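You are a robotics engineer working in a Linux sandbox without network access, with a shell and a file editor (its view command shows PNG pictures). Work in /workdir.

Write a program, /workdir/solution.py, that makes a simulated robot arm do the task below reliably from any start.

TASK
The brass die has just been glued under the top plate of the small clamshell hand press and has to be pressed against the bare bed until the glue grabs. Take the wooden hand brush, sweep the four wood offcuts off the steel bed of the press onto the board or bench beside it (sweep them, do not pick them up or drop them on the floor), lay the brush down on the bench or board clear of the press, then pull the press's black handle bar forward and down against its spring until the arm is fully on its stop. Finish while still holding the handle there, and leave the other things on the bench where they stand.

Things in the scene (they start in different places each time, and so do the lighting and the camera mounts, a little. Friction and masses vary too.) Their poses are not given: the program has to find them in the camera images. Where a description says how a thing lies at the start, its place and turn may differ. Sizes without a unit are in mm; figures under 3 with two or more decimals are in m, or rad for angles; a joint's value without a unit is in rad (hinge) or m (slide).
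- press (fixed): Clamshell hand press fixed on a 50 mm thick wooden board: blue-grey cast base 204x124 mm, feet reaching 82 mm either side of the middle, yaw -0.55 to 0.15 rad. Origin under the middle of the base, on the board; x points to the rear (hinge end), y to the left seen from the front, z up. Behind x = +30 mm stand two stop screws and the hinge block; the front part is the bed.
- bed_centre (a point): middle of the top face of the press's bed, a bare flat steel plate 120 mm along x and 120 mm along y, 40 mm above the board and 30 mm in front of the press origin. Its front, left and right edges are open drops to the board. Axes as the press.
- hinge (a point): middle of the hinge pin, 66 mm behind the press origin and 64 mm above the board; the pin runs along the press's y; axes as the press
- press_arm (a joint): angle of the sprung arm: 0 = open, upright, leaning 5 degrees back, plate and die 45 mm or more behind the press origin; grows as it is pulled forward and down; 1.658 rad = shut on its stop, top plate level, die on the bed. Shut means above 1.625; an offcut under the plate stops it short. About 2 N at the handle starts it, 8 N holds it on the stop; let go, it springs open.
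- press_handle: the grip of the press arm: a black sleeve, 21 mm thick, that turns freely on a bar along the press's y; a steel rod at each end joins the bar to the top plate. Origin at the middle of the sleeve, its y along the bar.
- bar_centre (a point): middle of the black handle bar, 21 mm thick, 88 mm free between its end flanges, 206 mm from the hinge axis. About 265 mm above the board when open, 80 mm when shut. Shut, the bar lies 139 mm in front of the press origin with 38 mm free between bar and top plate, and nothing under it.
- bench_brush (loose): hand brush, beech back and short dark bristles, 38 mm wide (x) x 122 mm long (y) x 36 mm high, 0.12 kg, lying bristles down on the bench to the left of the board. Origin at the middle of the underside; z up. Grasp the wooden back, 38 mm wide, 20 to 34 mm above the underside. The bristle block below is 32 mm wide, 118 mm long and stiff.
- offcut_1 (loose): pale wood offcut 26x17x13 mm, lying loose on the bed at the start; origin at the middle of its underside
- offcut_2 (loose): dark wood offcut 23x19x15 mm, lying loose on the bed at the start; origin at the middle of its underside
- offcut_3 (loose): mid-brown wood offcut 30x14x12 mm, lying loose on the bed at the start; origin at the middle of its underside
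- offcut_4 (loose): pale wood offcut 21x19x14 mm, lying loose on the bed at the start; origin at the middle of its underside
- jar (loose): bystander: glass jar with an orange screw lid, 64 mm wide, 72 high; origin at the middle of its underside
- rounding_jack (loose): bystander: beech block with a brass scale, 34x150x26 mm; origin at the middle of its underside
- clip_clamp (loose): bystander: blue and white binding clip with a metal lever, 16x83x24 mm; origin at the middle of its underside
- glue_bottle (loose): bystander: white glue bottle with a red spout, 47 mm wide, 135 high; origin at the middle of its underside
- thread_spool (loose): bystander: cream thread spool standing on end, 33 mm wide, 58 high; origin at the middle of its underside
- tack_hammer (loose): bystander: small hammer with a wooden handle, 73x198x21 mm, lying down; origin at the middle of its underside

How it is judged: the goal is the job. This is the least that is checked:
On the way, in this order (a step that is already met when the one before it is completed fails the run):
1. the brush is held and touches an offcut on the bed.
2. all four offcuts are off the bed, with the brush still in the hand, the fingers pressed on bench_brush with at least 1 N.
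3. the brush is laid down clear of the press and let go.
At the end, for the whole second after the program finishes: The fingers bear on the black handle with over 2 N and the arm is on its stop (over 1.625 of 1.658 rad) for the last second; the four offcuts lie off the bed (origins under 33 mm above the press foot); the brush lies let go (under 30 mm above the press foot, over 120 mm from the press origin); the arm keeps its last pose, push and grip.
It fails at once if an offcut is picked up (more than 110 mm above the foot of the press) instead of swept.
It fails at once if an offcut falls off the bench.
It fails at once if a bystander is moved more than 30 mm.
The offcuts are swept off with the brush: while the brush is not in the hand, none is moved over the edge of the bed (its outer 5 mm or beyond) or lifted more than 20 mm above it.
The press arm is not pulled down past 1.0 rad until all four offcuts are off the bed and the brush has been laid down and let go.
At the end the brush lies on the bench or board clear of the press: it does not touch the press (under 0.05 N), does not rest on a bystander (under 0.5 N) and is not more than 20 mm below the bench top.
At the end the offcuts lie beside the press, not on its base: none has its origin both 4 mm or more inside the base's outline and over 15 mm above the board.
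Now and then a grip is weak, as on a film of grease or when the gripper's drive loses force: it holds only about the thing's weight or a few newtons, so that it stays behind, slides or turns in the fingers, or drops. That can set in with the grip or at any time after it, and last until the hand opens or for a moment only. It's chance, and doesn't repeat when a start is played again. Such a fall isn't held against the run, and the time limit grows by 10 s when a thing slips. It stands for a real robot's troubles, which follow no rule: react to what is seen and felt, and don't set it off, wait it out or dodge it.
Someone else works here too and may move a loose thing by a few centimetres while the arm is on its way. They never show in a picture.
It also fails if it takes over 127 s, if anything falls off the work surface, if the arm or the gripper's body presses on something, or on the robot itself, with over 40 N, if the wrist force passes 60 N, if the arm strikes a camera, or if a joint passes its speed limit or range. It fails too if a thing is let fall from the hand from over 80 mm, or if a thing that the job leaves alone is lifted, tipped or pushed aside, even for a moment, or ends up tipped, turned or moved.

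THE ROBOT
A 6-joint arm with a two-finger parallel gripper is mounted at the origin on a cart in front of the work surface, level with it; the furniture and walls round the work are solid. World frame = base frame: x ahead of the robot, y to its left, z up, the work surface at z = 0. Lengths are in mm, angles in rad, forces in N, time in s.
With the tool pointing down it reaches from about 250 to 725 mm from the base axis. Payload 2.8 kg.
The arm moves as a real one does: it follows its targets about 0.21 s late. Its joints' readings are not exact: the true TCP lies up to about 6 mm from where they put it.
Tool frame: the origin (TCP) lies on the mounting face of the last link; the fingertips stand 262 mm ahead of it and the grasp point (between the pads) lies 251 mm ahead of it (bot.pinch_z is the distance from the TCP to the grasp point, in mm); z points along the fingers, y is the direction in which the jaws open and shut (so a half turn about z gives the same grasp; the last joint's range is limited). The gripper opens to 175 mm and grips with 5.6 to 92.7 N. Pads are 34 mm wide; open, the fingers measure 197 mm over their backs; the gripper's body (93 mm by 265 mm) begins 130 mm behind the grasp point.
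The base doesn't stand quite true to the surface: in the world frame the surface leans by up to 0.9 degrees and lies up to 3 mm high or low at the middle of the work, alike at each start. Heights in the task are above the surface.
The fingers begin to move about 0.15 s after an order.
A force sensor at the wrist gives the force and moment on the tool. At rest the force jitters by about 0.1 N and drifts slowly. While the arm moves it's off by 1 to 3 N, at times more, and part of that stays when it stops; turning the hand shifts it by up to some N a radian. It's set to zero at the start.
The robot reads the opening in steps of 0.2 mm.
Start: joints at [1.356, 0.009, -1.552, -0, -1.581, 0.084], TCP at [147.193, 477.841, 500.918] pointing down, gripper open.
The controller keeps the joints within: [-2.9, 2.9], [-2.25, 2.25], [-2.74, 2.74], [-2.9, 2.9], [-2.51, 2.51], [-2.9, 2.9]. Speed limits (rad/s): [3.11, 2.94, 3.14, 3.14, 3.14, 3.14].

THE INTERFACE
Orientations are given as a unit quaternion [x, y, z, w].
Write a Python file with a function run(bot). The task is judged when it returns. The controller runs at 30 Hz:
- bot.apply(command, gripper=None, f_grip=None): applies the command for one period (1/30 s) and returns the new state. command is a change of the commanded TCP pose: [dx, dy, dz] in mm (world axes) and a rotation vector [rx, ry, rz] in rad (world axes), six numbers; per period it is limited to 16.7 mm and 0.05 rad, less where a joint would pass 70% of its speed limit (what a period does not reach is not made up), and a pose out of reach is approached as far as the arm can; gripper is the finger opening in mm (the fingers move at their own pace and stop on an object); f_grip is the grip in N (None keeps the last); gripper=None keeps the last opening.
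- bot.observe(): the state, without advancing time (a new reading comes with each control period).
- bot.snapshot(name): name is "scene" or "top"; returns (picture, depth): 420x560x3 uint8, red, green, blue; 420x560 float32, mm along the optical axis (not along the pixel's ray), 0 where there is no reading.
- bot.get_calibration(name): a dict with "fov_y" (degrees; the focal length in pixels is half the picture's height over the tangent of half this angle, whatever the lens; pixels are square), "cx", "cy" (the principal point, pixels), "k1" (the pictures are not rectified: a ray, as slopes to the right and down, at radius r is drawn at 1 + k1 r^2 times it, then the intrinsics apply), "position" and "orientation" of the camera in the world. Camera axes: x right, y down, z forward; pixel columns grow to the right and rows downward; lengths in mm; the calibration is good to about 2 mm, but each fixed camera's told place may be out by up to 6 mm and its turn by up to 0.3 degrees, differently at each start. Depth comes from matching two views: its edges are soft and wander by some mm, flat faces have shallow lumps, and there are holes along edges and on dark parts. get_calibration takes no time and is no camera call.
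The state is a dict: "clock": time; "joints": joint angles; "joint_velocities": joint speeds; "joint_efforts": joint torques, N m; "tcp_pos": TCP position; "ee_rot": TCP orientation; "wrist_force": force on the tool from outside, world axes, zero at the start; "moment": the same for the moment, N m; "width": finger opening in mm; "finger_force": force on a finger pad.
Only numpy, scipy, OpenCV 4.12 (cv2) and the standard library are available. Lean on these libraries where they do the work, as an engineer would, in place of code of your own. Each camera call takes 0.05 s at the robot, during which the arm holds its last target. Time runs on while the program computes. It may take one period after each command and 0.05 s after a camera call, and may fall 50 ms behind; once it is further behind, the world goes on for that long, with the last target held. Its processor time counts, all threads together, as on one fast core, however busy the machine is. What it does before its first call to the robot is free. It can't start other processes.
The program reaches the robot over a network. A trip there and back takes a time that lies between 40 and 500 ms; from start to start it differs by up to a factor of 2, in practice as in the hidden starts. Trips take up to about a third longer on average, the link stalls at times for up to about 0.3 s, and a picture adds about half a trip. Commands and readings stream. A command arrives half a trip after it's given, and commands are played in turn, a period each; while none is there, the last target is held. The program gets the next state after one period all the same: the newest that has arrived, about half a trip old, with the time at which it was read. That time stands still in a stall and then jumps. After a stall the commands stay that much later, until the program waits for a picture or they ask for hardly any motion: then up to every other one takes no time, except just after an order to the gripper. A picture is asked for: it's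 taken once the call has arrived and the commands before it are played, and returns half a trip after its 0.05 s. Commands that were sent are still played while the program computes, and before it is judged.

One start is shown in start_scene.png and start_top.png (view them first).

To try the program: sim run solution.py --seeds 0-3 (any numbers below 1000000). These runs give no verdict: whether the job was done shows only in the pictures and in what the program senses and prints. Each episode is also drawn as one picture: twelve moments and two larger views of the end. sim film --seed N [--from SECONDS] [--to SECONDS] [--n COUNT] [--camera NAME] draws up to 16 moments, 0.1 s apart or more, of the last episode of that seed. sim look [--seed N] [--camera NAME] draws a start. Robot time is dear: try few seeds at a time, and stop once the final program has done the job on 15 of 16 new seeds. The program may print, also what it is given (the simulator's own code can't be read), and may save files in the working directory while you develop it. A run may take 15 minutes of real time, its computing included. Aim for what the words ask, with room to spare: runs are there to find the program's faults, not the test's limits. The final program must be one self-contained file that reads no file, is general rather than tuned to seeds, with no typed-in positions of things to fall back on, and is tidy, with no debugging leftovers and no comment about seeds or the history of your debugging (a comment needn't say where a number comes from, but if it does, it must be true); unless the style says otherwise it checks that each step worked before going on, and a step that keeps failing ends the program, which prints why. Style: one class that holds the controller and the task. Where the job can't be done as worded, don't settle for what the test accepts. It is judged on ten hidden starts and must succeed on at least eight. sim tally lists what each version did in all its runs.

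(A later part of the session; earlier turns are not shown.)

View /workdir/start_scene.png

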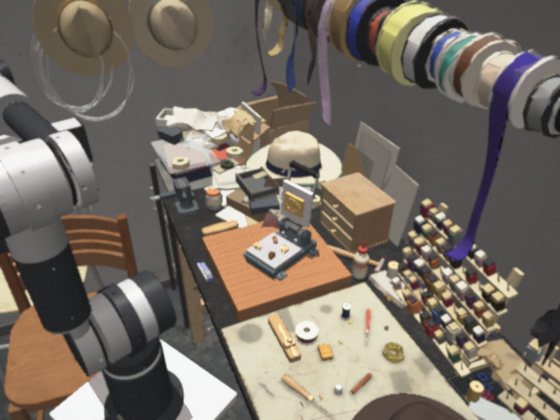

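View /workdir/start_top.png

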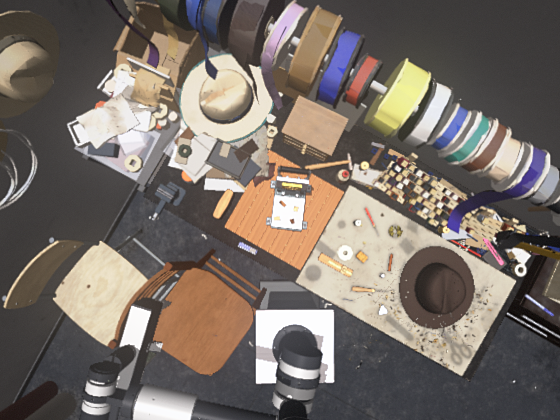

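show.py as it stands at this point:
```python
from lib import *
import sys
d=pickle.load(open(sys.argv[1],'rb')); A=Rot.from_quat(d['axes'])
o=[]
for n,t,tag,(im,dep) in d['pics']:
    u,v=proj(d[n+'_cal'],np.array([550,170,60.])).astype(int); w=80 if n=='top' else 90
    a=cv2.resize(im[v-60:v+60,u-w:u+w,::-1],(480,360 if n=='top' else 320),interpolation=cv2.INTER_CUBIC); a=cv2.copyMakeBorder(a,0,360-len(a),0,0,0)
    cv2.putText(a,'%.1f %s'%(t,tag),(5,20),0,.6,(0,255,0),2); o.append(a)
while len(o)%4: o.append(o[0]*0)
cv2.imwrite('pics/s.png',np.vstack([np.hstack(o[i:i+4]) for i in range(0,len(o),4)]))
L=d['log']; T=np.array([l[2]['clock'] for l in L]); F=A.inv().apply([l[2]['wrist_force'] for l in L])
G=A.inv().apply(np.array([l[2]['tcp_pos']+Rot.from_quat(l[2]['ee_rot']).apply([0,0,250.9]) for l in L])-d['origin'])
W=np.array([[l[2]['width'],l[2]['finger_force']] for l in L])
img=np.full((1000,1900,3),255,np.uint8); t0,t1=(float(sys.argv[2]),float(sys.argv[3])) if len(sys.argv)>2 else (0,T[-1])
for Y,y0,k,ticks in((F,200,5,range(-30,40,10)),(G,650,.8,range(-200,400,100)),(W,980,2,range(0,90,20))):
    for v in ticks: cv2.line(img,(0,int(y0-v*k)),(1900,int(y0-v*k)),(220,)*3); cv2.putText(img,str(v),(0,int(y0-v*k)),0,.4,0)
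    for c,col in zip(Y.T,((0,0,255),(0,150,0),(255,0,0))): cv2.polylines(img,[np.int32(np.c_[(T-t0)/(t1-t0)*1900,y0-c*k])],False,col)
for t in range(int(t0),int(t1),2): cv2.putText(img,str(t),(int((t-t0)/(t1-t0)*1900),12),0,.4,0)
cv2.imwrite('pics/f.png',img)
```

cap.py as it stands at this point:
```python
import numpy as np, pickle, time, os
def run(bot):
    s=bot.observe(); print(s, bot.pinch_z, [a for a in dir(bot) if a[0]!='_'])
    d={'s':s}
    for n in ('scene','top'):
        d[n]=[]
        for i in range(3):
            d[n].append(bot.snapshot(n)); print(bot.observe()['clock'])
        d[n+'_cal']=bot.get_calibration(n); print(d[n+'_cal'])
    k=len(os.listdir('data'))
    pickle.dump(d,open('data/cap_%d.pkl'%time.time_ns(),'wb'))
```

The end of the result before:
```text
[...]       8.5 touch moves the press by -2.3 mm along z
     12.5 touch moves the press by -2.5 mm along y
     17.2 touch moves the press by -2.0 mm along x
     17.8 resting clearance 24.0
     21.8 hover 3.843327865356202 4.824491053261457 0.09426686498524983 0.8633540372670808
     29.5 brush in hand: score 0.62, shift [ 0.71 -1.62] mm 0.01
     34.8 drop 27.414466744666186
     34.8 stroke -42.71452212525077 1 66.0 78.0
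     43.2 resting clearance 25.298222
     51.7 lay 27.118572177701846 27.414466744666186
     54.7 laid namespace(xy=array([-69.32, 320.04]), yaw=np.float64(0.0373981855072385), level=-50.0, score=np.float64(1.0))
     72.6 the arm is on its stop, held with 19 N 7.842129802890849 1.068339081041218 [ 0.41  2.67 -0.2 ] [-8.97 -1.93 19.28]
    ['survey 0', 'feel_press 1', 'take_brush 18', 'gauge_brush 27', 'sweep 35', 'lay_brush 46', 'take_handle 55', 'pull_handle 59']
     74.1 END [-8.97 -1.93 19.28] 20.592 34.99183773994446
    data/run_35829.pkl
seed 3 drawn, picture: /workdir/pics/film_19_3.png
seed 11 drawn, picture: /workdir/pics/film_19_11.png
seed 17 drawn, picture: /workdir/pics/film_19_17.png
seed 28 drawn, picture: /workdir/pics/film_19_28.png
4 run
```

View /workdir/pics/film_19_17.png

View /workdir/pics/film_19_28.png

```bash
cd /workdir; python3 - <<'E'
s=open('harness.txt').read()
a=s.index("        for i in range(45)"); b=s.index("        name=")
s=s[:a]+"""        try:
            for i in range(45): B.apply(np.zeros(6))
            st=B.log[-1][2]; print('END',B.job.force,st['width'],st['finger_force'])
            for n in('top','scene'): B.snapshot(n)
        except BaseException: pass
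"""+s[b:]
s=s.replace("    B=_Bot(bot);","    cal={n+'_cal':bot.get_calibration(n) for n in('top','scene')}\n    B=_Bot(bot);")
open('harness.txt','w').write(s)
E
python3 show.py data/run_37597.pkl; sed -i 's/range(3):/range(1):/; s/print(s, bot.pinch_z.*/pass/; s/; print(bot.obs.*//; s/; print(d\[n.*//; s#data/cap_#data/kap_#' cap.py; sim run cap.py --seeds 17,28; ls data
```

View /workdir/pics/s.png

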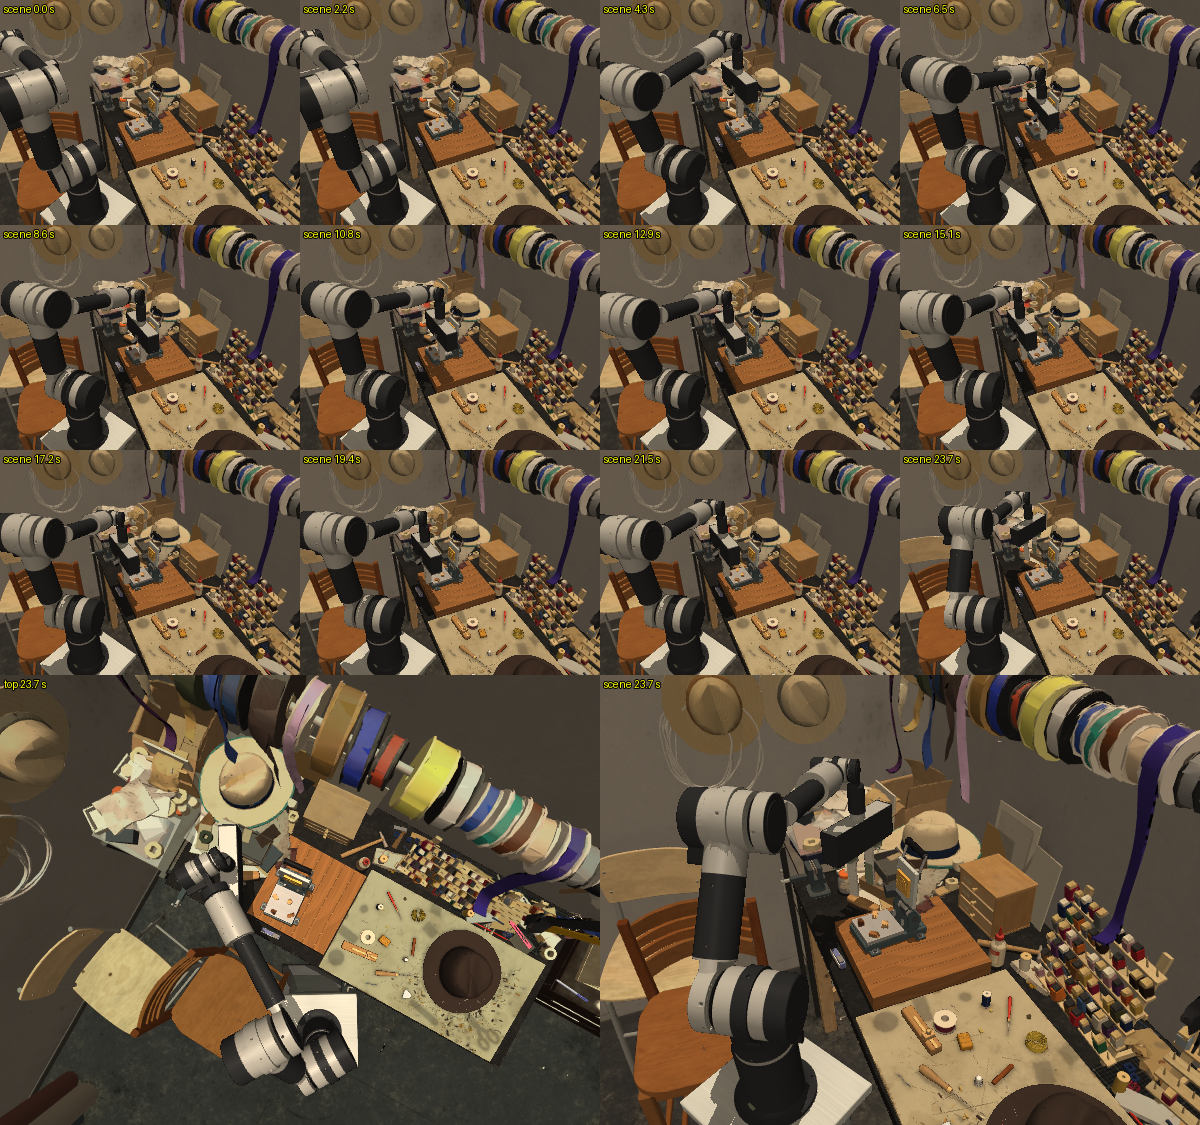

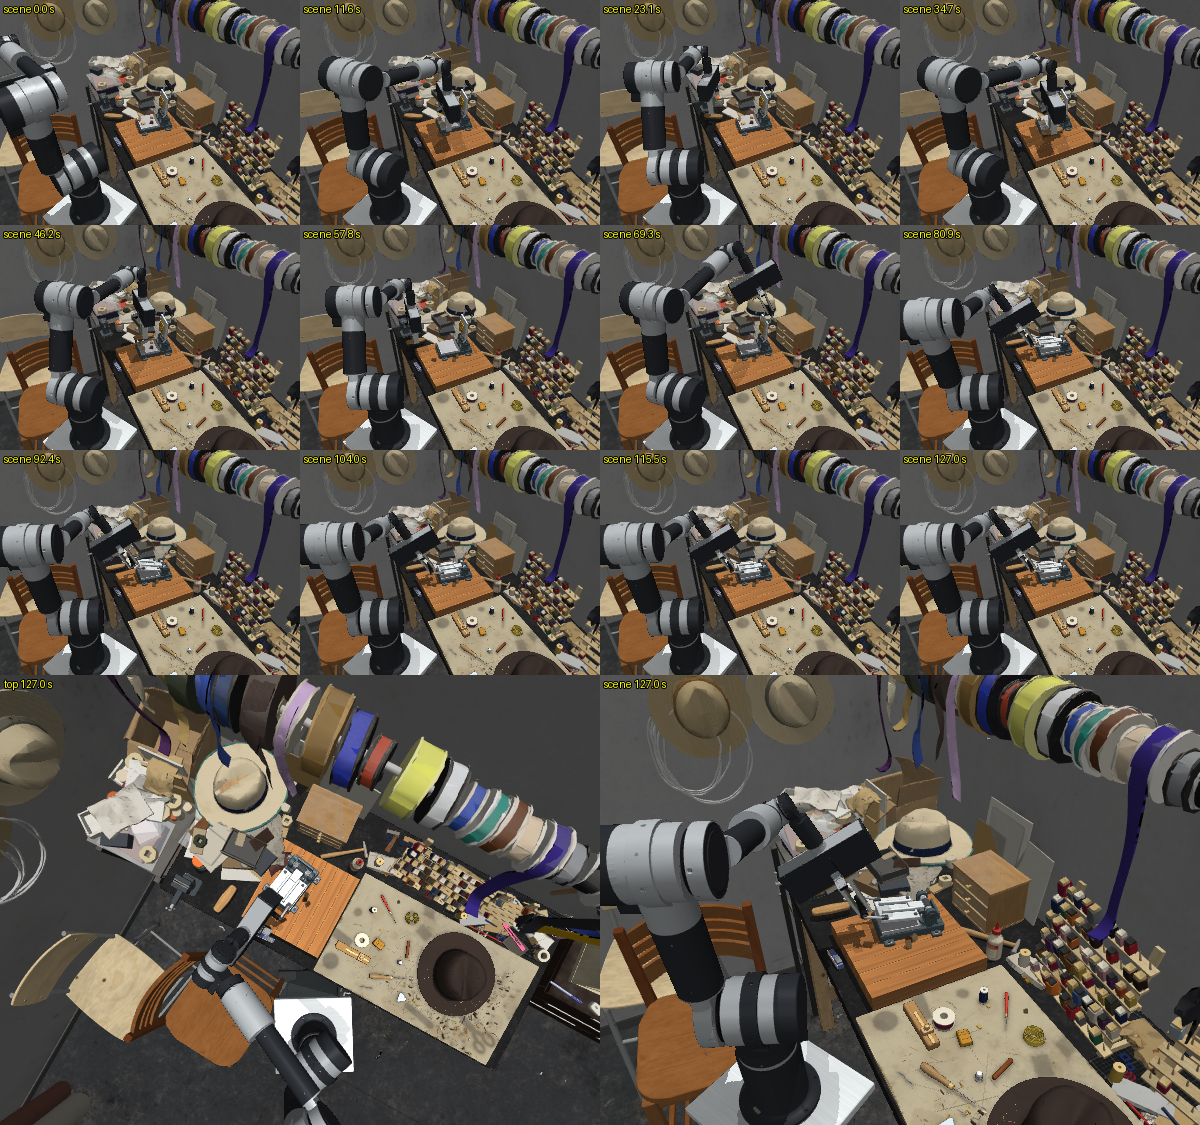

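```text
seed 17: ran (2.82 s)
  peaks (forces smoothed over 0.04 s; joint_speed as a share of its limit): {'wrist_N': 0.03, 'joint_speed': 0.0}
seed 28: ran (2.63 s)
  peaks (forces smoothed over 0.04 s; joint_speed as a share of its limit): {'wrist_N': 0.03, 'joint_speed': 0.0}
2 run
cap_1799214443683233129.pkl
cap_1799214444900035722.pkl
cap_1799214445087081173.pkl
cap_1799214445801513894.pkl
cap_1799214460503605968.pkl
cap_1799214462477618584.pkl
exp.pkl
kap_1799217027296199271.pkl
kap_1799217028488384577.pkl
run_35194.pkl
run_35740.pkl
run_35829.pkl
run_36302.pkl
run_37104.pkl
run_37369.pkl
run_37597.pkl
run_37814.pkl
```

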